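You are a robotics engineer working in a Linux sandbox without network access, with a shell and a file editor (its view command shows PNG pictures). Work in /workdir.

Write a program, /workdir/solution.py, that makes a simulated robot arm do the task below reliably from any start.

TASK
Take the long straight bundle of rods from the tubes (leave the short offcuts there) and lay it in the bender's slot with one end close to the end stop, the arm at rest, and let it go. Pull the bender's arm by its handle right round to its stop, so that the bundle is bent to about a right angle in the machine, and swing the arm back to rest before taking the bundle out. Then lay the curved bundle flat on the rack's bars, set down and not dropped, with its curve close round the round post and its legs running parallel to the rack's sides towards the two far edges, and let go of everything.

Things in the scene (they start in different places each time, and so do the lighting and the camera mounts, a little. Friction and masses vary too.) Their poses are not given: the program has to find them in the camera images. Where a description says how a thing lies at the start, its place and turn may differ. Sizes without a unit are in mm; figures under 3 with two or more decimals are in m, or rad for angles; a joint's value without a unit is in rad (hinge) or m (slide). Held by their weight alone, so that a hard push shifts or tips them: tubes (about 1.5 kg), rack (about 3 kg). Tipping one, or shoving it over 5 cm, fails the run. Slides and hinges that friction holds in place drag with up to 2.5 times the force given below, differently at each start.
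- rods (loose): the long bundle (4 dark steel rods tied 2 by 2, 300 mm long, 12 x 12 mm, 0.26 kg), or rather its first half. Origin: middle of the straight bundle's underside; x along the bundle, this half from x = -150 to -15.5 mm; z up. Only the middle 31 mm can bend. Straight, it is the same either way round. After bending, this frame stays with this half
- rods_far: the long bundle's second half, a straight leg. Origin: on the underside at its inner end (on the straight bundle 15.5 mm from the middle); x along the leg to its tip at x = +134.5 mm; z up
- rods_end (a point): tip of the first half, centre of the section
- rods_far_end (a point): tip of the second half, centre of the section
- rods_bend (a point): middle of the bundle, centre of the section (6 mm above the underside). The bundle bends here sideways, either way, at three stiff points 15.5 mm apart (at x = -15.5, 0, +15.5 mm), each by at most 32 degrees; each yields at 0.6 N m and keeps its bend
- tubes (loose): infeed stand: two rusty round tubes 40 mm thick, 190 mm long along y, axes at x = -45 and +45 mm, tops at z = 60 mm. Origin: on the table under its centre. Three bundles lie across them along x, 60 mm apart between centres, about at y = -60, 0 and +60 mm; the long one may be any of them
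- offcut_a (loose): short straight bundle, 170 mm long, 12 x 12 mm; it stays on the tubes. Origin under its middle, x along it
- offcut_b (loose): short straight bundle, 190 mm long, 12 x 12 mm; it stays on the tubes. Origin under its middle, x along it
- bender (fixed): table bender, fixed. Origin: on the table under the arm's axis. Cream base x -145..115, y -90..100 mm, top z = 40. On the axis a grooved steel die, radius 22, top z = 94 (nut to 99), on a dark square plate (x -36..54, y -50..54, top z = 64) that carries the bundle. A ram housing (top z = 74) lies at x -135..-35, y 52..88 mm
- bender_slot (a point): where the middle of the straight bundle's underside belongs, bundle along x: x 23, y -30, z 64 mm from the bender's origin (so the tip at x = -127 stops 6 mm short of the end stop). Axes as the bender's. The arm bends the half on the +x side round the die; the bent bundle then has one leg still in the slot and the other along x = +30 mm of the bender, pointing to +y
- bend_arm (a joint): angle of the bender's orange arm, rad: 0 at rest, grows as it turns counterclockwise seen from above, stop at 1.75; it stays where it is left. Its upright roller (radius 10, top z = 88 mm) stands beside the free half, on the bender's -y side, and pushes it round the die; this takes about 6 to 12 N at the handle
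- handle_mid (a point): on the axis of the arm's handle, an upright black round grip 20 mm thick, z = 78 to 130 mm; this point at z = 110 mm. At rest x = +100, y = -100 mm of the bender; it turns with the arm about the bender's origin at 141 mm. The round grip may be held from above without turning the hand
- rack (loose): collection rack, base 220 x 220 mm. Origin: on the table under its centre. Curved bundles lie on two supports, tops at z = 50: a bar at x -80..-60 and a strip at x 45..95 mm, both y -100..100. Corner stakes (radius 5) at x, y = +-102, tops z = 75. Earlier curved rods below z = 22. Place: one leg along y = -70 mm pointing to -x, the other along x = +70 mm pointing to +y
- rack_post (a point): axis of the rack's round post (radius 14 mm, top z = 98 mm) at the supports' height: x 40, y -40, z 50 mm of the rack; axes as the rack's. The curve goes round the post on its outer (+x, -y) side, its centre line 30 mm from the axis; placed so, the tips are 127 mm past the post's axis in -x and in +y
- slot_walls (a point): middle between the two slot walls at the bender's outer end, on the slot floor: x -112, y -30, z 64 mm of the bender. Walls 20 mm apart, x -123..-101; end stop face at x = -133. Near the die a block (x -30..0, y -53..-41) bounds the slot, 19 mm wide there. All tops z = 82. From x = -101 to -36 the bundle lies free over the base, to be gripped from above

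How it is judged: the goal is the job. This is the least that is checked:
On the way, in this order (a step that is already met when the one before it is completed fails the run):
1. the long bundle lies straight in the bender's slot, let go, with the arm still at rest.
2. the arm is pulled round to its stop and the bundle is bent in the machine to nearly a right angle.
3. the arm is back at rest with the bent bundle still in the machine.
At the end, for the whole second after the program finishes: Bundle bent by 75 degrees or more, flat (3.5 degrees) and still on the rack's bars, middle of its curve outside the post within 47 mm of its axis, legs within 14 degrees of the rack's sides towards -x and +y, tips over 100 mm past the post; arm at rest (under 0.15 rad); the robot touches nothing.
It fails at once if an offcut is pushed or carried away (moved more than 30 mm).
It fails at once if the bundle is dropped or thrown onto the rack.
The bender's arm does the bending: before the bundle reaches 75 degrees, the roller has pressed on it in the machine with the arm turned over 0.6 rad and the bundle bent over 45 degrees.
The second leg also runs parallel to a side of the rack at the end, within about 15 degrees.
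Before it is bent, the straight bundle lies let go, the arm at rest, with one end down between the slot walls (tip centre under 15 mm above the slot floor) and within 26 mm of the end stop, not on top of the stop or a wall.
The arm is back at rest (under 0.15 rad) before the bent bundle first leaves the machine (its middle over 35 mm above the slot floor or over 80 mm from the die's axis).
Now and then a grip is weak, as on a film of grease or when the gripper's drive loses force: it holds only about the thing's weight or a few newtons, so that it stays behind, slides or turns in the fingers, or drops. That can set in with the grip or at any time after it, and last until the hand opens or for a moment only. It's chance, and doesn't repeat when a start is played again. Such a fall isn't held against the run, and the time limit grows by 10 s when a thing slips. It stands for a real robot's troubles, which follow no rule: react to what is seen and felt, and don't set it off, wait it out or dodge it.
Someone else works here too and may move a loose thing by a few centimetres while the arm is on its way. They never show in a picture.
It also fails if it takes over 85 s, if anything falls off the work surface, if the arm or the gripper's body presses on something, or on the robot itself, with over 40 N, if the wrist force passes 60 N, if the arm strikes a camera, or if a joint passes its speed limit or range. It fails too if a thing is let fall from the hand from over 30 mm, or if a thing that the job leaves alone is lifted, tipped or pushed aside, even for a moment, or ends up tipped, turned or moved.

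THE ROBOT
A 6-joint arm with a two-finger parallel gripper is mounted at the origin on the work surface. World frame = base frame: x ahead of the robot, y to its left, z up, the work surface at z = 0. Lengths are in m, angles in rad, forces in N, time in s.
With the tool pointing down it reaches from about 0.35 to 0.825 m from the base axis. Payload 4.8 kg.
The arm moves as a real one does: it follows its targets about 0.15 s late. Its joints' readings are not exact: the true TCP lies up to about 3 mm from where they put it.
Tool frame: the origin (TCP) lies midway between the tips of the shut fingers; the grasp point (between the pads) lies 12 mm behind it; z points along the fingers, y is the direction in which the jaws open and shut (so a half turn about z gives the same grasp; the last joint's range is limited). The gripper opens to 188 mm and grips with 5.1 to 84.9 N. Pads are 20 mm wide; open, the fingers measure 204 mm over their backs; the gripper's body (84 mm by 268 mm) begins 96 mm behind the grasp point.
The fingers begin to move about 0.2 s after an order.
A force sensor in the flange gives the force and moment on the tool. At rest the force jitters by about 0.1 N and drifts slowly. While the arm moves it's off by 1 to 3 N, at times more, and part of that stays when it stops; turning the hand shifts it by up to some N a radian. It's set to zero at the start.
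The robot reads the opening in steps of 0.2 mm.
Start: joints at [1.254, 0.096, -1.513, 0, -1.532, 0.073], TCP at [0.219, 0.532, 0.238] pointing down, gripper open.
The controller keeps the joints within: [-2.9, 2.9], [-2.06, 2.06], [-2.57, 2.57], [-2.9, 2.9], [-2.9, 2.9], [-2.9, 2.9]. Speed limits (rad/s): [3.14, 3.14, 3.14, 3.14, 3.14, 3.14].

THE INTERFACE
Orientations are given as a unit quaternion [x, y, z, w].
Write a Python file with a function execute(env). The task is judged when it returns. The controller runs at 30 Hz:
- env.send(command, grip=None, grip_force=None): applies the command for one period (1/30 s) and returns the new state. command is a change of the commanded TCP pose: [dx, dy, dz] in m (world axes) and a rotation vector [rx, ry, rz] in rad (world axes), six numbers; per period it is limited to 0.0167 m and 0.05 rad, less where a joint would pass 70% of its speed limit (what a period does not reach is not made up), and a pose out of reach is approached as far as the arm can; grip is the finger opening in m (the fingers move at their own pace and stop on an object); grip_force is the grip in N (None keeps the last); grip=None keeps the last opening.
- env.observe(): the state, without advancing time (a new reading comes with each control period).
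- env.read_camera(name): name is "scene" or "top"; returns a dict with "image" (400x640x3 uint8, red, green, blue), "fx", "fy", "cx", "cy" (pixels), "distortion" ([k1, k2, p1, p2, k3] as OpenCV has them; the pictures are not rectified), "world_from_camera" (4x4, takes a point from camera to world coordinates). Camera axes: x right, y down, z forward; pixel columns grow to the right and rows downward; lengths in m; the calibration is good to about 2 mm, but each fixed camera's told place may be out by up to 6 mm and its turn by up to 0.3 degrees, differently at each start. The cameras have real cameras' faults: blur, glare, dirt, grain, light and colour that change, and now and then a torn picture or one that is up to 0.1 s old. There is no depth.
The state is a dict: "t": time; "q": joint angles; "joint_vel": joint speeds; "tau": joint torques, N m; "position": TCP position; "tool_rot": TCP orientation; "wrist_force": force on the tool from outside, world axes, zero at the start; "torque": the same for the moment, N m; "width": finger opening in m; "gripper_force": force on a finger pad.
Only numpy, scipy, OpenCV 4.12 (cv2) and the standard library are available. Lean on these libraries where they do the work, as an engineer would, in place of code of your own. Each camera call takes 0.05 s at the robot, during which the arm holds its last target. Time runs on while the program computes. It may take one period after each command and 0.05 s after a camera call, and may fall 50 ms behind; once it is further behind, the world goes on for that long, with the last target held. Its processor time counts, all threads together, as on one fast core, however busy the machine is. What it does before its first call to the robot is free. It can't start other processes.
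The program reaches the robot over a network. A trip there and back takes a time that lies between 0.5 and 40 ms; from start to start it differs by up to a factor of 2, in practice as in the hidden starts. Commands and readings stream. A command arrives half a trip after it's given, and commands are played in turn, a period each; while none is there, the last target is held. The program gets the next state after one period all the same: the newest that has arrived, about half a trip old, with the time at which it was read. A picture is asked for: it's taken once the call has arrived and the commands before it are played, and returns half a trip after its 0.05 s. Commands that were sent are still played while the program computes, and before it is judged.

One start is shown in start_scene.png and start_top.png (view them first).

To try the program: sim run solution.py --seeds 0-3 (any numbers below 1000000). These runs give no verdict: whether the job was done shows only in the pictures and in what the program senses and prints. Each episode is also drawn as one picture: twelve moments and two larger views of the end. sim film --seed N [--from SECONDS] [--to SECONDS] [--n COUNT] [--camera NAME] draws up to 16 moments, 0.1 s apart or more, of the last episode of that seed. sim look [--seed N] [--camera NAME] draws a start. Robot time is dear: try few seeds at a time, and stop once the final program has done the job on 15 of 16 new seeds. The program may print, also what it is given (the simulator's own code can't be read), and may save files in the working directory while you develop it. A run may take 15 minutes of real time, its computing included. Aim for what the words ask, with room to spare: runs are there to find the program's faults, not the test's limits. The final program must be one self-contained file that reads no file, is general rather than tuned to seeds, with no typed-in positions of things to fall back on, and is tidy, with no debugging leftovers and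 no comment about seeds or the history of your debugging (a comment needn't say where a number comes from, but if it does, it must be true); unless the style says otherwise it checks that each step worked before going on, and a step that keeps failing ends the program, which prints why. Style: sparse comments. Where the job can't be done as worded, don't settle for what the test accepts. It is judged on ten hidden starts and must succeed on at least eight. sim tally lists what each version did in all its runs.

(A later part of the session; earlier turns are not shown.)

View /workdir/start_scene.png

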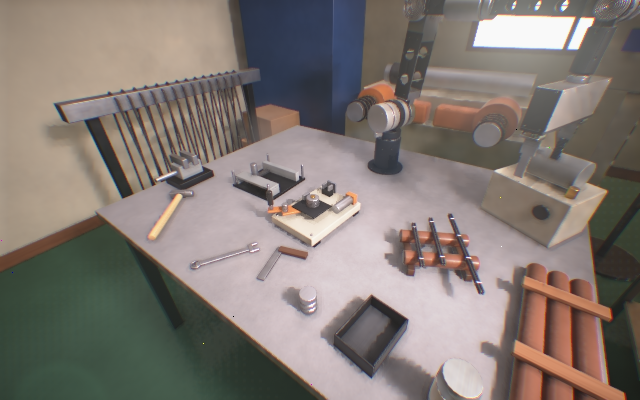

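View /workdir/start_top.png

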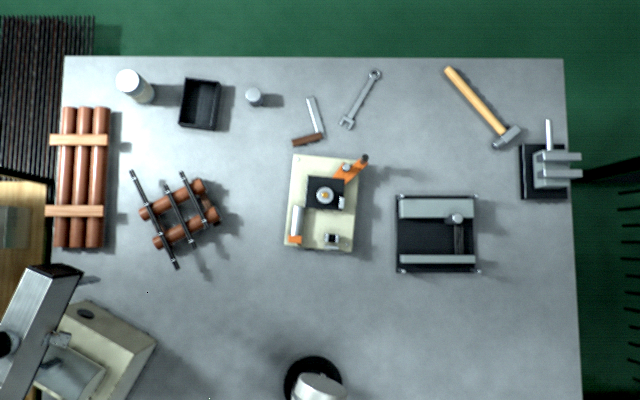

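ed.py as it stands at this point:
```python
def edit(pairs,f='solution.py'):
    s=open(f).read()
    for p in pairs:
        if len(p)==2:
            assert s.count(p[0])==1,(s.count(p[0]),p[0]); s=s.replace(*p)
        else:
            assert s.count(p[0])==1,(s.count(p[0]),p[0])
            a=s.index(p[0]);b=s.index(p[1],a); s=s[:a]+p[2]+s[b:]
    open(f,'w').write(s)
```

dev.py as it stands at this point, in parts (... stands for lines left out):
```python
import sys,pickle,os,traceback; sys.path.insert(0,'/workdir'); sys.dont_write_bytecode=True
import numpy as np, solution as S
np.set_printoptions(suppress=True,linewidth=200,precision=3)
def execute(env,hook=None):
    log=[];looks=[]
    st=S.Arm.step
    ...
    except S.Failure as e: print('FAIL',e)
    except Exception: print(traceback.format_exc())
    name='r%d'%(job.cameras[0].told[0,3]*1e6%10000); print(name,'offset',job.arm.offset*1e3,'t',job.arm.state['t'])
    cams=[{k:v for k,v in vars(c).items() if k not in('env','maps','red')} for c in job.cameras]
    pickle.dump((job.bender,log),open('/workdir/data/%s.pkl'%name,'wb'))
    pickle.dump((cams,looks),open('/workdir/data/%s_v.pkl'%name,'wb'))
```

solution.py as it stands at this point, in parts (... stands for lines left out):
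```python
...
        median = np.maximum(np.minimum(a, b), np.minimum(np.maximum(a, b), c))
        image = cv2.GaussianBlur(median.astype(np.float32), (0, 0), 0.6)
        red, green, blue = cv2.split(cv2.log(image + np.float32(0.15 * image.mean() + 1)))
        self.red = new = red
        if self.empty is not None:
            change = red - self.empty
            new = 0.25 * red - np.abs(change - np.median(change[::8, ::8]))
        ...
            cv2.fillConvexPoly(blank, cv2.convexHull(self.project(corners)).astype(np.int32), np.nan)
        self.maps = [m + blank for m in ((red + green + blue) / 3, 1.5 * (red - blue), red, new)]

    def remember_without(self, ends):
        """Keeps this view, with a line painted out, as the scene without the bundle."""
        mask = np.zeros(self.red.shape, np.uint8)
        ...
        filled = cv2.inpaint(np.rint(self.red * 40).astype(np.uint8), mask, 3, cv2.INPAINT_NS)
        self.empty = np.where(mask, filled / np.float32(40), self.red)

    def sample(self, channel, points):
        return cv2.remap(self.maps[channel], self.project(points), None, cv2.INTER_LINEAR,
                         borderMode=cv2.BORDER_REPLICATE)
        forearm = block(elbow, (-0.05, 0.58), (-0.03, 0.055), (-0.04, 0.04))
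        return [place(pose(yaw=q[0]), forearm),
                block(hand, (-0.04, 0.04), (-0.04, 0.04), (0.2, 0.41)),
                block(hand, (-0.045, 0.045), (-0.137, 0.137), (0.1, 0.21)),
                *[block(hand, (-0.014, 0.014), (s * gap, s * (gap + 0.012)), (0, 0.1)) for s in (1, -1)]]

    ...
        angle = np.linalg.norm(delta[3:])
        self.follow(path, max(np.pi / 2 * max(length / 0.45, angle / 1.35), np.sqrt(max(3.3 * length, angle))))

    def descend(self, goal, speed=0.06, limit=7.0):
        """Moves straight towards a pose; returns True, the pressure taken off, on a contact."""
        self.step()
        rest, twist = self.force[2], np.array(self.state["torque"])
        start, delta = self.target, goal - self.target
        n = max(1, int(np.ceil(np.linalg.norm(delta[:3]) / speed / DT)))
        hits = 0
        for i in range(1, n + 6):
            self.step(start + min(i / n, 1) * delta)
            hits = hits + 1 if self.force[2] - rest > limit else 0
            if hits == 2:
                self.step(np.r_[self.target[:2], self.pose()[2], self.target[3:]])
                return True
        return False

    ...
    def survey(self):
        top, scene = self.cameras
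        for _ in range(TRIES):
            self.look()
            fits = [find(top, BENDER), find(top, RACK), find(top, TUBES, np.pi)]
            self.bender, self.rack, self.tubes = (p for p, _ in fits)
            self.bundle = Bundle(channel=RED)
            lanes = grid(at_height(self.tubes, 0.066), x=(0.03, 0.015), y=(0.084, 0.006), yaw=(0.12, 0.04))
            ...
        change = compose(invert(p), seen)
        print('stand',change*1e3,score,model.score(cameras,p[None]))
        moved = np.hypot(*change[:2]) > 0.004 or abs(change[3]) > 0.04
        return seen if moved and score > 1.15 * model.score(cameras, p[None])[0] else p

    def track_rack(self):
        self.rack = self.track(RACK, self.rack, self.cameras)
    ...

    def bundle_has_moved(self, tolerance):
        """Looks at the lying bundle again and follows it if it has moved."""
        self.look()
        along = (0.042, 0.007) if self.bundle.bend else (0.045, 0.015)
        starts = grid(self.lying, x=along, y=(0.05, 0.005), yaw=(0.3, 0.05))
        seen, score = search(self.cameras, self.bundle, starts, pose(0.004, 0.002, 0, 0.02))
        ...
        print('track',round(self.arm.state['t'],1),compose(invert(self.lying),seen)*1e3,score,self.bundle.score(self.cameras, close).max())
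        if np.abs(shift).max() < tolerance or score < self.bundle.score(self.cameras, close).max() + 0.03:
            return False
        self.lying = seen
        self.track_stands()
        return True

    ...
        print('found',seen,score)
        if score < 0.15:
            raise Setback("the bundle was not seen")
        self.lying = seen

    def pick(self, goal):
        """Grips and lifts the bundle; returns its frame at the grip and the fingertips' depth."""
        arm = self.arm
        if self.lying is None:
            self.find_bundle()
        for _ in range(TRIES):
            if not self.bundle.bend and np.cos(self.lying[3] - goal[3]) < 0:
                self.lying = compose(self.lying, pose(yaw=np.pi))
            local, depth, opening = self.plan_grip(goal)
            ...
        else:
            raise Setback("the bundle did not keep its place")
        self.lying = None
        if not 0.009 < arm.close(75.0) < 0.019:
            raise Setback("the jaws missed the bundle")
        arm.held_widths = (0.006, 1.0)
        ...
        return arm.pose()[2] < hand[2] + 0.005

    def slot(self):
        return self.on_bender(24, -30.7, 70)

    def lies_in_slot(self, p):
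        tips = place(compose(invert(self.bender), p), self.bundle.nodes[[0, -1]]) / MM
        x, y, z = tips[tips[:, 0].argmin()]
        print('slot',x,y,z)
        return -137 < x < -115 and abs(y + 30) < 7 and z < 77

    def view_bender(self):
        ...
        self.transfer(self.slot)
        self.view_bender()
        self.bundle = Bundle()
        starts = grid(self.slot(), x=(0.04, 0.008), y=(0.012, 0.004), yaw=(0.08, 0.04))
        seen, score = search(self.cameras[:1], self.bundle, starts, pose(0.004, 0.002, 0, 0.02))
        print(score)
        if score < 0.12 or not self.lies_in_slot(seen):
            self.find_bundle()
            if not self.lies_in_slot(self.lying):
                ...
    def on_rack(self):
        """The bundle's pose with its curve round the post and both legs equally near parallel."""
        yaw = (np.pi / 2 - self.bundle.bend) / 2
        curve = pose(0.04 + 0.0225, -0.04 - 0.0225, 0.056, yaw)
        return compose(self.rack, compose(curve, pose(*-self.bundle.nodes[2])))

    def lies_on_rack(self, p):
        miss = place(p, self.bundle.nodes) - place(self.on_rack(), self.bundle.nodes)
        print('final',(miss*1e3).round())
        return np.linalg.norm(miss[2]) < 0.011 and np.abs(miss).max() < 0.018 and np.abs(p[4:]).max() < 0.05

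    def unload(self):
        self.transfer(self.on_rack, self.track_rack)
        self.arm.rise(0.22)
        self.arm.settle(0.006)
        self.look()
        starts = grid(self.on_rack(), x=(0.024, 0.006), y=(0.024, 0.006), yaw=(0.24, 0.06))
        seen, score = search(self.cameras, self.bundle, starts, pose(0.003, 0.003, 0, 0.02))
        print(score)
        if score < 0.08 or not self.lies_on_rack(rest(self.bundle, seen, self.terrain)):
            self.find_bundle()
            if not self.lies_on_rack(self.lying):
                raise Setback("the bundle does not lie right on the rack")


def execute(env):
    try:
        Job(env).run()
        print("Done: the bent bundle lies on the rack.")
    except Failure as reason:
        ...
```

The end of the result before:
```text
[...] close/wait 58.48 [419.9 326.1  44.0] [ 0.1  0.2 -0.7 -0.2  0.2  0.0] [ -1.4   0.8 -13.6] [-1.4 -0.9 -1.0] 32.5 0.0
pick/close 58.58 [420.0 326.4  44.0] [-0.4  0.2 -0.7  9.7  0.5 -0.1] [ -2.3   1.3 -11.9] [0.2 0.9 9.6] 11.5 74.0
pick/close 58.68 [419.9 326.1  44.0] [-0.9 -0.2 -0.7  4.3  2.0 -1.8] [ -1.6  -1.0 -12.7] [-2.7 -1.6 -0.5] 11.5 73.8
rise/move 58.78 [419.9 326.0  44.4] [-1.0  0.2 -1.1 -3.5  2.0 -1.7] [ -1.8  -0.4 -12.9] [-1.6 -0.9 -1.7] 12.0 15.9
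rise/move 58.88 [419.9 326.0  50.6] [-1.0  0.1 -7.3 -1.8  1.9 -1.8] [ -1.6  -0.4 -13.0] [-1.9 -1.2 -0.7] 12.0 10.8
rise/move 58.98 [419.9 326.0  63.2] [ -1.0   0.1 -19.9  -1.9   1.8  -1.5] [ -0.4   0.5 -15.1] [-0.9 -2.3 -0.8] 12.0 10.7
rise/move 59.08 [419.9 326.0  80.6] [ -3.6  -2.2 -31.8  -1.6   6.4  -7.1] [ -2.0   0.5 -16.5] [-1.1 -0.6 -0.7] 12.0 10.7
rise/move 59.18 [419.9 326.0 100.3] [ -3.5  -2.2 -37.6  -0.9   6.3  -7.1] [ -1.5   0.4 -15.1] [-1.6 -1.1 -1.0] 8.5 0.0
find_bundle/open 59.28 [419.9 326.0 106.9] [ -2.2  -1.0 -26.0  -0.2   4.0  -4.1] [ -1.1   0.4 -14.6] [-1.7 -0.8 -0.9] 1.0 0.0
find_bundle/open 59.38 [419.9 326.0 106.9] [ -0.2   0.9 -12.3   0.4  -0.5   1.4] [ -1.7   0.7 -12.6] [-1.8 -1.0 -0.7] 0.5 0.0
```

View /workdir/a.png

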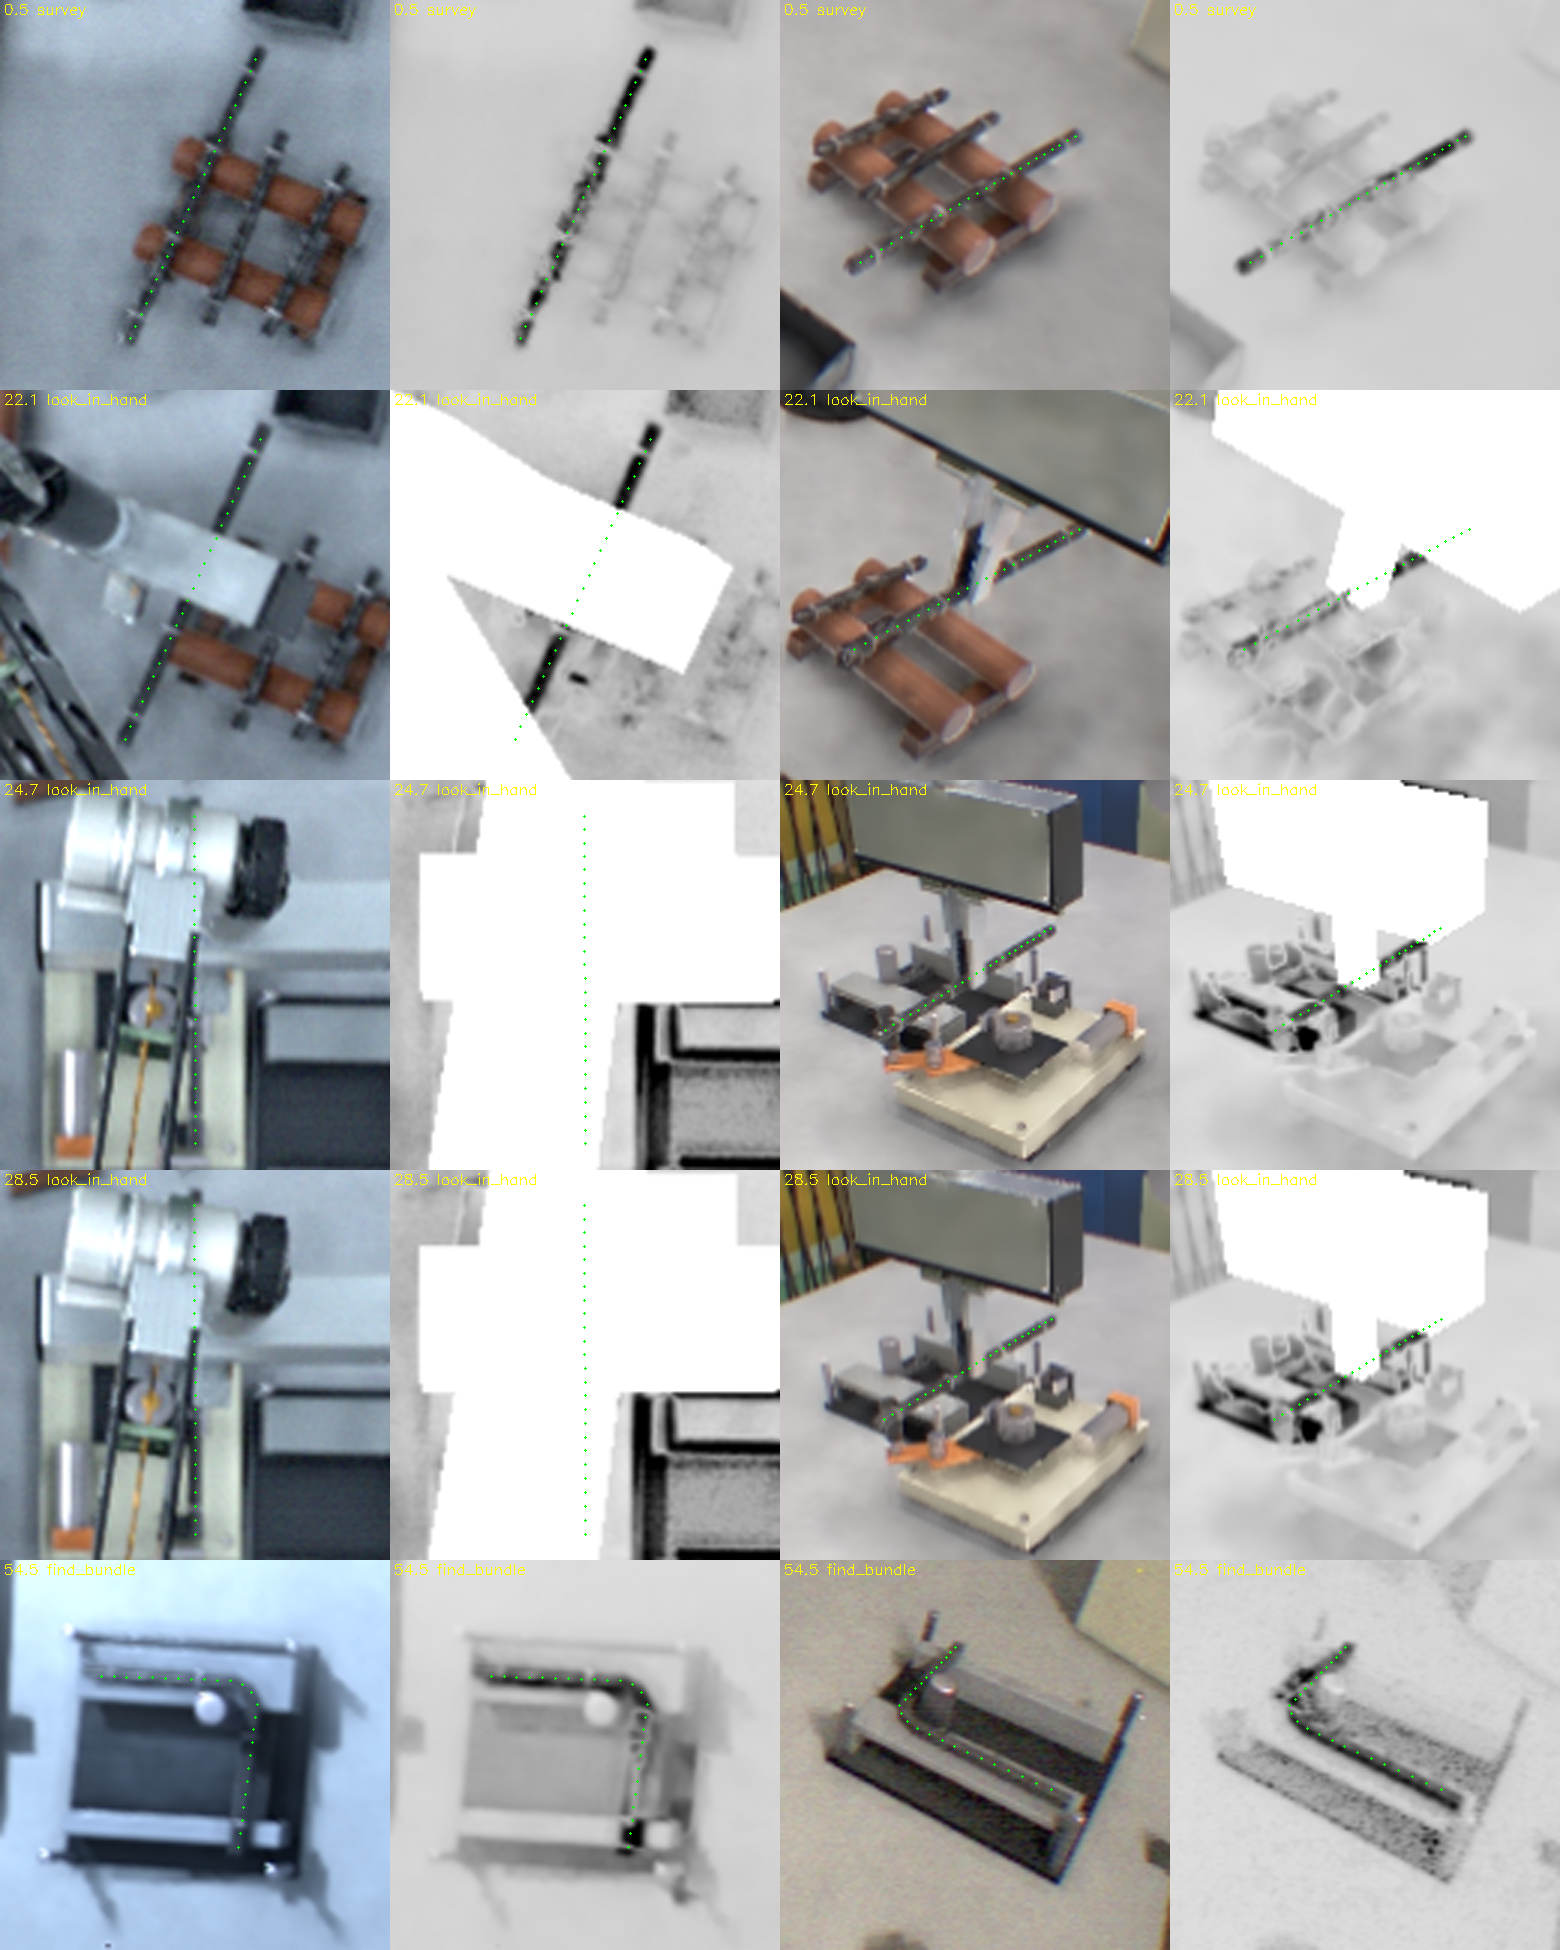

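```bash
cd /workdir; python3 - <<'E'
from ed import edit
edit([
("    def sample(self",'''    def remember_moved(self, old, new):
        """Moves a stand from one pose to another in the remembered scene."""
        corners = np.array(list(itertools.product((-0.12, 0.12), (-0.12, 0.12), (0.04, 0.0, 0.08))))
        before, after = (self.project(place(p, corners)) for p in (old, new))
        warp = cv2.getPerspectiveTransform(before[::3].copy(), after[::3].copy())
        moved = cv2.warpPerspective(self.empty, warp, self.empty.shape[::-1], borderMode=cv2.BORDER_REPLICATE)
        mask = np.zeros(self.empty.shape, np.uint8)
        cv2.fillConvexPoly(mask, cv2.convexHull(np.vstack([before, after])).astype(np.int32), 1)
        self.empty = np.where(mask, moved, self.empty)
        self.compare()

    def sample(self'''),
("        self.red = new = red\n","    def remember_without(",'''        self.red, self.blank = red, np.zeros_like(red)
        for corners in hidden:
            outline = cv2.convexHull(self.project(corners)).astype(np.int32)
            cv2.fillConvexPoly(self.blank, outline, np.nan)
        self.maps = {GREY: (red + green + blue) / 3 + self.blank,
                     WARM: 1.5 * (red - blue) + self.blank, RED: red + self.blank}
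        if self.empty is not None:
            self.compare()

    def compare(self):
        """Derives the map that is dark where the view differs from the remembered scene."""
        change = self.red - self.empty
        self.maps[NEW] = 0.25 * self.red - np.abs(change - np.median(change[::8, ::8])) + self.blank

'''),
("(-0.045, 0.045), (-0.137, 0.137), (0.1, 0.21)","(-0.043, 0.043), (-0.135, 0.135), (0.106, 0.205)"),
("        return seen if moved and score > 1.15 * model.score(cameras, p[None])[0] else p\n",
'''        if not moved or score < 1.15 * model.score(cameras, p[None])[0] + 0.02:
            return p
        for cam in self.cameras:
            cam.remember_moved(p, seen)
        return seen
'''),
("        self.look()\n        along =","        self.look()\n        self.track_stands()\n        along ="),
("        self.lying = seen\n        self.track_stands()\n","        self.lying = seen\n"),
("            if not self.bundle.bend and np.cos","            if not self.bundle.bend and np.cos"),
("        if not 0.009 < arm.close(75.0) < 0.019:","    def slot(",'''        if not 0.009 < arm.close(GRIP) < 0.019:
            raise Setback("the jaws missed the bundle")
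        arm.held_widths, arm.trimming = (0.006, 1.0), True
        gripped = arm.target
        if arm.move(pose(*gripped[:2], CARRY_Z, gripped[3]) if not gripped[4:].any() else np.r_[gripped[:2], CARRY_Z, gripped[3:]], 0.2, lambda: arm.state["gripper_force"] < GRIP / 2):
            arm.move(gripped + pose(z=0.003), 0.15)
            arm.descend(gripped, 0.02)
            raise Setback("the grip went weak")
        arm.move(at_height(arm.target, CARRY_Z))
        return local, depth

    def turn_in_hand(self, held, depth, known):
        """How far the bundle has turned between the pads; known stands unless seen otherwise."""
        nominal = compose(self.arm.pose(), pose(z=depth))
        close = grid(nominal + pose(pitch=known), x=(0.006, 0.003), z=(0.006, 0.003), pitch=(0.06, 0.02))
        anywhere = grid(nominal, z=(0.004, 0.004), pitch=(1.48, 0.04))
        seen, score = search(self.cameras, held, anywhere, pose(z=0.002, pitch=0.02))
        print('hand',round(self.arm.state['t'],1),(compose(invert(nominal), seen)*1e3).round(1),round(score,2),round(held.score(self.cameras, close).max(),2),self.arm.width,self.arm.state['gripper_force'])
        return seen[4] if score > 1.1 * held.score(self.cameras, close).max() + 0.03 else known

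    def transfer(self, goal):
        """Takes the bundle to the pose goal(), sets it down and lets go."""
        arm = self.arm
        local, depth = self.pick(goal())
        held = self.bundle.seen_from(local)
        held.channel = NEW

        def hand(nudge):
            return reachable(compose(compose(goal(), nudge), local + pose(z=-depth)))

        arm.settle(0.005)
        self.look()
        pitch = self.turn_in_hand(held, depth, 0.0)
        for nudge in (pose(), pose(0.007, 0.002), pose(0.007, -0.002)):
            clear = CARRY_Z - place(pose(pitch=pitch), held.points)[:, 2].min()
            arm.step(grip_force=GRIP)
            arm.rise(clear)
            arm.travel(at_height(hand(nudge), clear))
            arm.settle(0.005)
            self.look()
            self.track_rack()
            pitch = self.turn_in_hand(held, depth, pitch)
            self.set_down(hand(nudge), held, pitch)
            # The bundle may have sunk in the jaws by as much as the pads overlap it.
            if arm.pose()[2] < hand(nudge)[2] + depth + 0.007:
                break
        arm.trimming = False
        arm.open(0.021)

    def set_down(self, hand, held, pitch):
        """Lowers the hand to a pose, or until the bundle bears on something.

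        A bundle that has turned in the jaws lands on its low end and is laid over about it.
        """
        arm = self.arm
        low = held.points[place(pose(pitch=pitch), held.points)[:, 2].argmin(), 0]
        ahead = pose(*rot(hand).apply([1.0, 0, 0]))

        def arc(angle):
            return hand + ahead * low * (1 - np.cos(angle)) + pose(z=0.005 + abs(low * np.sin(angle)))

        arm.move(at_height(arc(pitch), arm.target[2]))
        arm.move(arc(pitch) + pose(z=0.047))
        arm.settle()
        free = arm.force[2]
        if arm.descend(arc(pitch), 0.045, 5.0) or pitch:
            print('early',arm.pose()[2]-hand[2])
            arm.wait(0.3, grip_force=GRIP / 2)
            lead = arm.target - arc(pitch)
            seconds = 1 + 1.5 * abs(pitch) + 15 * lead[2]
            if arm.follow(lambda u: arc(pitch * (1 - u)) + lead * (1 - u), seconds,
                          lambda: arm.force[2] - free > 16):
                arm.ease()
                return
        touched=arm.descend(hand - pose(z=0.007), 0.015, 4.0)
        print('down',touched,(arm.pose()-hand)*1e3)

    def seen_near(self, goal, slack, cameras):
        """Whether the last look shows the bundle within the slack (a grid's spans) of a pose."""
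        around = grid(goal, x=(0.04, 0.008), y=(0.024, 0.004), yaw=(0.18, 0.06))
        _, best = search(cameras, self.bundle, around, pose(0.004, 0.002, 0, 0.02))
        near = self.bundle.score(cameras, grid(goal, **slack)).max()
        print('near',near,best,compose(invert(goal),_)*1e3)
        return near > max(0.1, 0.9 * best)

'''),
("pose(*gripped[:2], CARRY_Z, gripped[3]) if not gripped[4:].any() else np.r_[gripped[:2], CARRY_Z, gripped[3:]], 0.2, lambda: arm.state[\"gripper_force\"] < GRIP / 2):",
 "lifted, 0.2, lambda: arm.state[\"gripper_force\"] < GRIP / 2):"),
("        gripped = arm.target\n","        gripped = arm.target\n        lifted = gripped + pose(z=CARRY_Z - gripped[2])\n"),
("                self.step(np.r_[self.target[:2], self.pose()[2], self.target[3:]])\n","                self.ease()\n"),
("    def descend(","    def ease(self):\n        \"\"\"Takes the downward pressure off a contact.\"\"\"\n        self.step(self.target - pose(z=self.error()[2]))\n\n    def descend("),
("rest, twist = self.force[2], np.array(self.state[\"torque\"])","free = self.force[2]"),
("self.force[2] - rest > limit","self.force[2] - free > limit"),
("TRIES = 4\n","GRIP = 75.0\nTRIES = 4\n"),
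("self.on_bender(24, -30.7, 70)","self.on_bender(25, -30.7, 70)"),
("return -137 < x < -115","return -139 < x < -114"),
("        starts = grid(self.slot(), x=(0.04, 0.008), y=(0.012","            self.find_bundle()",'''        slack = dict(x=(0.009, 0.003), y=(0.003, 0.0015), yaw=(0.03, 0.01))
        if not self.seen_near(self.slot(), slack, self.cameras[:1]):
'''),
("    def lies_on_rack(","def execute(",'''    def lies_on_rack(self, p):
        on_rack = compose(invert(self.rack), p)
        tip, _, curve, _, far_tip = place(on_rack, self.bundle.nodes)[:, :2] / MM - (40, -40)
        legs = wrap(on_rack[3] + np.array([0, self.bundle.bend - np.pi / 2]))
        print('final',tip,curve,far_tip,legs,p[4:])
        return (curve[0] > 0 > curve[1] and np.hypot(*curve) < 43 and min(-tip[0], far_tip[1]) > 108
                and np.abs(legs).max() < 0.17 and np.abs(p[4:]).max() < 0.04)

    def unload(self):
        self.transfer(self.on_rack)
        self.arm.rise(0.22)
        self.arm.settle(0.006)
        self.look()
        self.track_rack()
        slack = dict(x=(0.008, 0.002), y=(0.008, 0.002), yaw=(0.075, 0.025))
        if not self.seen_near(self.on_rack(), slack, self.cameras):
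            self.find_bundle()
            if not self.lies_on_rack(self.lying):
                raise Setback("the bundle does not lie right on the rack")


'''),
("0.04 + 0.0225, -0.04 - 0.0225","0.04 + 0.022, -0.04 - 0.022"),
])
edit([("('env','maps','red')","('env','maps','red','blank')")],'dev.py')
E
sim run dev.py --seeds 6-9
```

```text
seed 6: ran (75.59 s, 3.36 s of it while the program computed)
  peaks (forces smoothed over 0.04 s; joint_speed as a share of its limit): {'wrist_N': 25.74, 'joint_speed': 0.43}
  printed:
    grip [0.01 0.   0.   0.   0.   0.  ] 0.004000000000000005 0.044
    stand [-0.375  0.     0.    -3.125  0.     0.   ] 0.5264460392338058 [0.526]
    stand [  1.829  -3.661   0.    -48.75    0.      0.   ] 0.08193030522670597 [0.052]
    track 16.8 [ 10.151  23.782   0.    227.5     0.      0.   ] 0.15050538 0.043429196
    grip [0.01 0.   0.   0.   0.   0.  ] 0.004000000000000005 0.044
    stand [0.    0.125 0.    0.    0.    0.   ] 0.5225022312246915 [0.522]
    stand [-1.537  1.462  0.    40.625  0.     0.   ] 0.15560052823275328 [0.148]
    track 18.1 [ 0.519  2.253  0.    15.     0.     0.   ] 0.11364053 0.1109924
    20.0 s, laying the bundle in the slot: a finger met something beside the bundle
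    stand [0. 0. 0. 0. 0. 0.] 0.5067573384055528 [0.507]
    stand [-2.288  2.287  0.    43.75   0.     0.   ] 0.6919577130975085 [0.512]
    found [ 0.317  0.754  0.006 -3.141  0.     0.   ] 0.4393611
    grip [-0.07  0.    0.    0.    0.    0.  ] 0.004 0.044
    30.4 s, laying the bundle in the slot: a finger met something beside the bundle
    stand [0.    0.125 0.    0.    0.    0.   ] 0.4937286106713437 [0.493]
    stand [-0.375 -0.5    0.     0.     0.     0.   ] 0.6563119786296738 [0.652]
    found [ 0.536 -0.296  0.066 -3.116  0.     0.   ] 0.6020176
    grip [0.01 0.   0.   0.   0.   0.  ] 0.004000000000000005 0.044
    stand [-0.301 -0.126  0.    -3.125  0.     0.   ] 0.5025545050987862 [0.502]
    stand [-17.734   4.624   0.    178.75    0.      0.   ] 0.06748741965566296 [0.057]
    track 37.5 [ -8.469  -4.148   0.    -42.5     0.      0.   ] 0.17146291 0.13332085
    grip [0.01 0.   0.   0.   0.   0.  ] 0.004000000000000005 0.044
    stand [-0.    -0.001  0.     0.     0.     0.   ] 0.52182757653069 [0.522]
    stand [ 56.783  66.093   0.    -42.5     0.      0.   ] 0.060147835640236735 [0.046]
    track 38.5 [-0.499  0.248  0.     7.5    0.     0.   ] 0.17857188 0.1774278
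    stand [-0.377 -0.373  0.    -5.     0.     0.   ] 0.5026889897269634 [0.502]
    stand [-1.574  2.577  0.    43.75   0.     0.   ] 0.06066832481883466 [0.056]
    track 41.0 [  0.019   4.249   0.    -32.5     0.      0.   ] 0.12189758 0.1082578
    hand 43.4 [-0.  0. -4. -0. 20.  0.] 0.1 0.12 0.011288 74.96438420430195
    stand [-0.375 -0.25   0.    -3.125  0.     0.   ] 0.514122696005618 [0.514]
    hand 44.7 [  0.1  -0.    0.   -0.  -27.5   0. ] 0.06 0.06 0.011288 74.96468215130108
    down True [-0.007 -0.307 -0.379 -1.028  0.255  0.48 ]
    near 0.7173203 0.7289731 [ 7.986 -1.25   0.    15.     0.     0.   ]
    lever -0.003750000000000142 0.5142511468509148
    swing 1.7494268608779389 1.809999999999999 [18.518  7.513 -4.511] 0.019256
    swing 0.0012590127260055928 -0.046666666666666676 [8.123 8.133 0.945] 0.019256
    lever -0.00749999999999984 0.6289053191912586
    bent 94.0 [ 27.072 -30.259  70.     20.625   0.      0.   ] 0.6515385
    grip [-0.08  0.    0.    0.    0.    0.  ] 0.012 0.044
    hand 67.0 [-0.   0.  -0.2  0.  10.   0. ] 0.29 0.28 0.011453999999999999 74.90845799446106
    stand [-0.298 -0.119  0.    -6.25   0.     0.   ] 0.32144635593553456 [0.32]
    hand 68.8 [-0.  -0.  -2.   0.  -2.5  0. ] 0.28 0.34 0.011453999999999999 74.9083149433136
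    down True [ 0.791  0.42  -0.258  1.187 -1.92   0.4  ]
    stand [0.375 0.375 0.    0.    0.    0.   ] 0.30362950620070667 [0.3]
    near 0.23267147 0.24221802 [ 6.99  2.48  0.   15.    0.    0.  ]
    DONE
    r656 offset [ 0.024 -1.75   2.277] t 73.6417
seed 7: ran (55.34 s, 1.84 s of it while the program computed)
  peaks (forces smoothed over 0.04 s; joint_speed as a share of its limit): {'wrist_N': 31.13, 'joint_speed': 0.43}
  printed:
    grip [0.01 0.   0.   0.   0.   0.  ] 0.003999999999999991 0.044
    stand [-0.375  0.25   0.     0.     0.     0.   ] 0.428209155181467 [0.428]
    stand [ 0.377 -1.126  0.    -9.375  0.     0.   ] 0.3978533676126972 [0.394]
    track 17.3 [-1.5   0.25  0.   -0.    0.    0.  ] 0.3648836 0.3632596
    stand [-0.375  0.25   0.     0.     0.     0.   ] 0.4369493596919299 [0.437]
    stand [  0.    0.    0.  -12.5   0.    0. ] 0.2571509786562274 [0.253]
    track 19.5 [-1.5   -0.493  0.     2.5    0.     0.   ] 0.33786696 0.33447146
    hand 21.9 [ -0.3  -0.   -1.8  -0.  -82.5  -0. ] 0.36 0.36 0.011122 74.99725582776591
    stand [0.    0.5   0.    3.125 0.    0.   ] 0.3945048779354772 [0.393]
    hand 24.5 [ -0.    0.   -0.5   0.  -27.5   0. ] 0.24 0.24 0.011122 74.99744709231891
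    down True [ 0.034 -0.092 -0.16   0.006  0.588  0.193]
    near 0.75855476 0.7657055 [ 2.499 -1.248  0.     2.5    0.     0.   ]
    lever 0.026874999999999982 0.5770256609238428
    swing 1.7491096909269093 1.8233333333333321 [26.685  4.513 -6.042] 0.019256
    swing 0.001404332842863898 -0.053333333333333344 [10.136  8.976 -2.218] 0.019256
    lever -0.013125000000000053 0.6897085188277836
    bent 94.0 [ 28.76  -27.959  70.     37.5     0.      0.   ] 0.63228875
    grip [-0.08  0.    0.    0.    0.    0.  ] 0.012 0.044
    hand 46.9 [ 0.1 -0.  -1.5  0.  52.5 -0. ] 0.27 0.27 0.011453999999999999 74.99395966529846
    stand [0.378 1.13  0.    9.375 0.    0.   ] 0.2868020452830276 [0.285]
    hand 48.6 [ 0.1 -0.   1.   0.  57.5 -0. ] 0.35 0.34 0.011453999999999999 74.9938416481018
    down True [ 0.106 -0.219 -0.286  0.238  0.248  0.373]
    stand [0.216 1.87  0.    8.125 0.    0.   ] 0.32007132458860005 [0.317]
    near 0.36290976 0.36835057 [ -1.607   4.776   0.    -30.      0.      0.   ]
    DONE
    r333 offset [ 0.172 -1.627  2.275] t 53.6833
seed 8: ran (65.26 s, 6.61 s of it while the program computed)
  peaks (forces smoothed over 0.04 s; joint_speed as a share of its limit): {'wrist_N': 21.87, 'joint_speed': 0.43}
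  printed:
    grip [0.01 0.   0.   0.   0.   0.  ] 0.004000000000000005 0.044
    stand [0.375 0.252 0.    3.125 0.    0.   ] 0.5462650012335486 [0.548]
    stand [  14.635  -12.693    0.    -185.       0.       0.   ] 0.04024070082232356 [0.021]
    track 16.5 [-19.558   4.479   0.     52.5     0.      0.   ] 0.19915585 0.18131772
    stand [0.373 0.376 0.    3.125 0.    0.   ] 0.546288679974208 [0.548]
    stand [  9.735  -5.129   0.    -89.375   0.      0.   ] 0.052899197209626436 [0.05]
    track 19.0 [ 25.706  54.225   0.    -55.      0.      0.   ] 0.11948876 0.08366669
    grip [0.105 0.    0.    0.    0.    0.   ] 0.012 0.044
    stand [0.375 0.252 0.    3.125 0.    0.   ] 0.5507349270288866 [0.553]
    stand [-0.375 -3.752  0.    -9.375  0.     0.   ] 0.5012036522675771 [0.493]
    track 21.1 [-27.174 -57.864   0.     37.5     0.      0.   ] 0.30998737 0.102645725
    grip [0.01 0.   0.   0.   0.   0.  ] 0.004000000000000005 0.044
    stand [0.375 0.252 0.    3.125 0.    0.   ] 0.5521197087209192 [0.554]
    stand [   4.229   -9.768    0.    -208.75     0.       0.   ] 0.026829040158190764 [0.014]
    track 22.7 [-3.304  7.393  0.    70.     0.     0.   ] 0.17192864 0.16137105
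    stand [0.373 0.376 0.    3.125 0.    0.   ] 0.5484571303878265 [0.551]
    stand [  23.981  -18.088    0.    -274.375    0.       0.   ] 0.05095164512749761 [0.044]
    track 25.2 [-43.067  12.217   0.    320.      0.      0.   ] 0.102585815 0.050442632
    grip [0.01 0.   0.   0.   0.   0.  ] 0.004000000000000005 0.028
    stand [0.    0.5   0.    3.125 0.    0.   ] 0.5468754181187995 [0.549]
    stand [ 0.394 -0.74   0.    28.125  0.     0.   ] 0.0963629969919566 [0.091]
    track 27.2 [  45.148  -24.522    0.    -300.       0.       0.   ] 0.22421537 0.08289222
    27.2 s, laying the bundle in the slot: the bundle did not keep its place
    grip [0.01 0.   0.   0.   0.   0.  ] 0.004000000000000005 0.044
    stand [0.    0.5   0.    3.125 0.    0.   ] 0.5463393546894098 [0.549]
    stand [  17.472  -15.152    0.    -215.       0.       0.   ] 0.039357876405119896 [0.021]
    track 28.4 [ 0.    0.25  0.   -0.    0.    0.  ] 0.18597764 0.1803013
    stand [0.375 0.252 0.    3.125 0.    0.   ] 0.5511751865490551 [0.553]
    stand [  1.844  -1.174   0.    -34.375   0.      0.   ] 0.06163389730500057 [0.055]
    track 30.9 [ 20.821  54.377   0.    -47.5     0.      0.   ] 0.12601247 0.08255118
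    grip [0.11 0.   0.   0.   0.   0.  ] 0.012 0.044
    stand [0.375 0.252 0.    3.125 0.    0.   ] 0.5495916770594399 [0.552]
    stand [-0.375  0.752  0.    -3.125  0.     0.   ] 0.49757986175245605 [0.496]
    track 32.9 [-20.777 -56.471   0.     42.5     0.      0.   ] 0.31693584 0.10573517
    grip [0.01 0.   0.   0.   0.   0.  ] 0.004000000000000005 0.044
    stand [0.    0.5   0.    3.125 0.    0.   ] 0.5507040508162616 [0.553]
    stand [  11.101  -11.354    0.    -199.375    0.       0.   ] 0.030010296730324626 [0.027]
    track 34.4 [  2.99   -0.485   0.    -15.      0.      0.   ] 0.18089767 0.1816615
    stand [0.    0.5   0.    3.125 0.    0.   ] 0.5541389300985038 [0.556]
    stand [-21.449   8.618   0.    258.75    0.      0.   ] 0.05914312938693911 [0.054]
    track 36.9 [ 25.22   54.495   0.    -55.      0.      0.   ] 0.124424085 0.084845506
    grip [0.105 0.    0.    0.    0.    0.   ] 0.012 0.044
    stand [0.375 0.252 0.    3.125 0.    0.   ] 0.5503773965063865 [0.552]
    stand [ -0.375  -3.495   0.    -12.5     0.      0.   ] 0.4957064652699046 [0.485]
    track 39.0 [-21.732 -55.81    0.     55.      0.      0.   ] 0.30856985 0.100761645
    39.0 s, laying the bundle in the slot: the bundle did not keep its place
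    grip [0.01 0.   0.   0.   0.   0.  ] 0.004000000000000005 0.044
    stand [0.    0.5   0.    3.125 0.    0.   ] 0.5508507494474795 [0.553]
    stand [  17.472  -15.152    0.    -215.       0.       0.   ] 0.040116280782967806 [0.021]
    track 40.5 [-20.058   5.246   0.     70.      0.      0.   ] 0.18272105 0.17002481
    stand [0.    0.5   0.    3.125 0.    0.   ] 0.54732718114889 [0.55]
    stand [  15.747  -12.177    0.    -205.625    0.       0.   ] 0.05422872139024548 [0.052]
    track 43.0 [ 25.206  54.245   0.    -55.      0.      0.   ] 0.12453369 0.088048264
    grip [0.105 0.    0.    0.    0.    0.   ] 0.012 0.044
    stand [0.373 0.376 0.    3.125 0.    0.   ] 0.5453944545414258 [0.547]
    stand [-0.377  0.377  0.    -3.125  0.     0.   ] 0.48924331547641486 [0.488]
    track 45.0 [-21.986 -55.695   0.     55.      0.      0.   ] 0.30408138 0.098592915
    grip [0.01 0.   0.   0.   0.   0.  ] 0.004000000000000005 0.044
    stand [0.375 0.252 0.    3.125 0.    0.   ] 0.5458344270793439 [0.548]
    stand [  14.991  -12.836    0.    -185.       0.       0.   ] 0.039852647576481104 [0.021]
    track 46.5 [1.999 1.75  0.    2.5   0.    0.   ] 0.18985902 0.1888153
    stand [0.    0.5   0.    3.125 0.    0.   ] 0.5467775293615694 [0.549]
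    stand [   8.575   -6.954    0.    -122.5      0.       0.   ] 0.055963082995731384 [0.051]
    track 49.1 [ 22.929  55.772   0.    -42.5     0.      0.   ] 0.122834794 0.08836676
    grip [0.105 0.    0.    0.    0.    0.   ] 0.012 0.044
    stand [0.375 0.252 0.    3.125 0.    0.   ] 0.5459112241697655 [0.548]
    stand [ -0.366  -0.745   0.    -12.5     0.      0.   ] 0.5014128561015241 [0.487]
    track 51.0 [-22.007 -56.437   0.     42.5     0.      0.   ] 0.31074092 0.10607827
    51.0 s, laying the bundle in the slot: the bundle did not keep its place
    grip [0.01 0.   0.   0.   0.   0.  ] 0.004000000000000005 0.044
    stand [0.    0.5   0.    3.125 0.    0.   ] 0.5455571697109479 [0.548]
    stand [  12.279  -12.397    0.    -190.       0.       0.   ] 0.03669653134420514 [0.013]
    track 52.5 [ 3.001  0.5    0.    -2.5    0.     0.   ] 0.1877811 0.18096429
    stand [0.    0.5   0.    3.125 0.    0.   ] 0.5465608809167097 [0.549]
    stand [  22.945  -14.159    0.    -249.375    0.       0.   ] 0.06248147345468169 [0.044]
    track 55.1 [ 26.205  54.195   0.    -55.      0.      0.   ] 0.12042485 0.07878779
    grip [0.13 0.   0.   0.   0.   0.  ] 0.012 0.044
    stand [0.375 0.252 0.    3.125 0.    0.   ] 0.5449320497861205 [0.547]
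    stand [-14.533   8.313   0.    188.125   0.      0.   ] 0.5497611088758276 [0.154]
    track 57.2 [-21.984 -55.695   0.     55.      0.      0.   ] 0.34069934 0.1148903
    grip [0.01 0.   0.   0.   0.   0.  ] 0.004000000000000005 0.044
    stand [0.375 0.252 0.    3.125 0.    0.   ] 0.5512370576941936 [0.553]
    stand [  11.355   -8.365    0.    -136.25     0.       0.   ] 0.04119124775752425 [0.027]
    track 58.8 [-21.542   4.279   0.     60.      0.      0.   ] 0.19019872 0.18702891
    stand [0.375 0.25  0.    3.125 0.    0.   ] 0.5524983543521949 [0.555]
    stand [  16.03   -10.973    0.    -202.5      0.       0.   ] 0.05869212668039836 [0.054]
    track 61.3 [ 24.882  54.568   0.    -55.      0.      0.   ] 0.12159877 0.087374255
    grip [0.105 0.    0.    0.    0.    0.   ] 0.012 0.044
    stand [0.375 0.252 0.    3.125 0.    0.   ] 0.5507572398837112 [0.553]
    stand [ 0.375  2.125  0.    -3.125  0.     0.   ] 0.5002316698082723 [0.497]
    track 63.3 [-22.73  -55.875   0.     57.5     0.      0.   ] 0.3039946 0.10110334
    63.3 s, laying the bundle in the slot: the bundle did not keep its place
    FAIL laying the bundle in the slot failed 4 times
    r5489 offset [ 1.738 -2.158  2.326] t 63.325
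seed 9: ran (77.33 s, 3.48 s of it while the program computed)
  peaks (forces smoothed over 0.04 s; joint_speed as a share of its limit): {'wrist_N': 26.87, 'joint_speed': 0.45}; upsets: ['rack was moved 22 mm at 47.1 s']
  printed:
    grip [0.01 0.   0.   0.   0.   0.  ] 0.004000000000000005 0.044
    stand [-0.375  0.     0.     3.125  0.     0.   ] 0.359088409496605 [0.359]
    stand [  0.337   1.496   0.    -12.5     0.      0.   ] 0.20796425004664343 [0.194]
    track 17.0 [ 3.435  2.806  0.    -5.     0.     0.   ] 0.31734008 0.31350344
    stand [-0.375  0.     0.     3.125  0.     0.   ] 0.3574510294490055 [0.357]
    stand [ -0.019   2.25    0.    -18.75    0.      0.   ] 0.1538942510378547 [0.128]
    track 19.6 [  2.045   4.21    0.    -22.5     0.      0.   ] 0.22709335 0.18792918
    hand 22.0 [ 0.   0.   0.5  0.  -5.  -0. ] 0.29 0.28 0.011122 74.99894455075264
    stand [-0.375  0.     0.     3.125  0.     0.   ] 0.35683973309387496 [0.356]
    hand 23.8 [-0.1 -0.  -1.7 -0.  12.5  0. ] 0.16 0.16 0.011122 74.99896109104156
    down True [ 0.083 -0.281 -0.583 -1.096  0.542 -0.57 ]
    near 0.40905538 0.4148584 [ 5.    0.01  0.   -5.    0.    0.  ]
    lever -0.018749999999999822 0.44943113034141474
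    swing 1.7476572092655833 1.8233333333333321 [24.262  6.109 -4.92 ] 0.019256
    swing 0.0004180683393055773 -0.06666666666666668 [12.092  8.897 -3.639] 0.019256
    lever -0.018749999999999822 0.566296318738625
    bent 94.0 [ 28.727 -26.958  70.     26.25    0.      0.   ] 0.5649195
    grip [-0.08  0.    0.    0.    0.    0.  ] 0.012 0.044
    hand 46.3 [-0.1 -0.   1.5 -0.  22.5 -0. ] 0.27 0.3 0.011453999999999999 75.00001788139343
    stand [-19.486  -9.706   0.      1.25    0.      0.   ] 0.25281711637599474 [-0.028]
    hand 47.9 [-0.2  0.  -0.2  0.   7.5  0. ] 0.31 0.32 0.011453999999999999 74.9997889995575
    down True [ 0.623  0.511 -0.272 -0.04  -1.536 -0.044]
    stand [-0.373  0.618  0.     9.375  0.     0.   ] 0.24532106728186784 [0.242]
    near 0.23933496 0.2821596 [  -5.536  -17.937    0.    -127.5      0.       0.   ]
    stand [-0.375  0.998  0.     3.125  0.     0.   ] 0.3787258582951105 [0.374]
    stand [  1.087  -1.528   0.    -25.      0.      0.   ] 0.5353377974388422 [0.508]
    found [0.388 0.756 0.006 1.503 0.    0.   ] 0.25623322
    final [-29.971 341.306] [-15.884 488.593] [-162.506  508.441] [1.421 1.491] [0. 0.]
    54.9 s, laying the bundle on the rack: the bundle does not lie right on the rack
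    grip [-0.055  0.     0.     0.     0.     0.   ] 0.004 0.044
    58.6 s, laying the bundle on the rack: a finger met something beside the bundle
    stand [-0.375  1.     0.     3.125  0.     0.   ] 0.3793488540528136 [0.373]
    stand [ 1.42   1.626  0.    -9.375  0.     0.   ] 0.5212928553810343 [0.494]
    found [0.459 0.239 0.056 0.025 0.    0.   ] 0.38449663
    grip [-0.05  0.    0.    0.    0.    0.  ] 0.012 0.044
    hand 67.6 [ 0.1  0.  -1.8 -0.  32.5  0. ] 0.29 0.3 0.011453999999999999 74.80727076530457
    stand [-0.668  0.633  0.     9.375  0.     0.   ] 0.21603421042001988 [0.213]
    hand 68.3 [-0.6  0.   0.   0.  90.  -0. ] 0.27 0.29 0.011453999999999999 74.807288646698
    down True [ 0.767  0.47  -0.365  0.54  -0.954  0.898]
    stand [ 0.672  1.133  0.    11.25   0.     0.   ] 0.20682786771178716 [0.201]
    near 0.21213801 0.2703762 [  -5.688  -19.573    0.    -145.       0.       0.   ]
    stand [-0.375  1.     0.     3.125  0.     0.   ] 0.37226626627081555 [0.367]
    stand [ 0.75  -1.25   0.    -9.375  0.     0.   ] 0.5410209223928177 [0.522]
    found [0.465 0.237 0.056 0.05  0.    0.   ] 0.34249008
    final [-123.944  -28.831] [ 23.979 -25.596] [ 26.543 122.341] [-0.033  0.037] [0. 0.]
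    DONE
    r3902 offset [7.607 1.597 2.276] t 75.175
seed 6 drawn, picture: /workdir/pics/film_26_6.png
seed 7 drawn, picture: /workdir/pics/film_26_7.png
seed 8 drawn, picture: /workdir/pics/film_26_8.png
seed 9 drawn, picture: /workdir/pics/film_26_9.png
4 run
```

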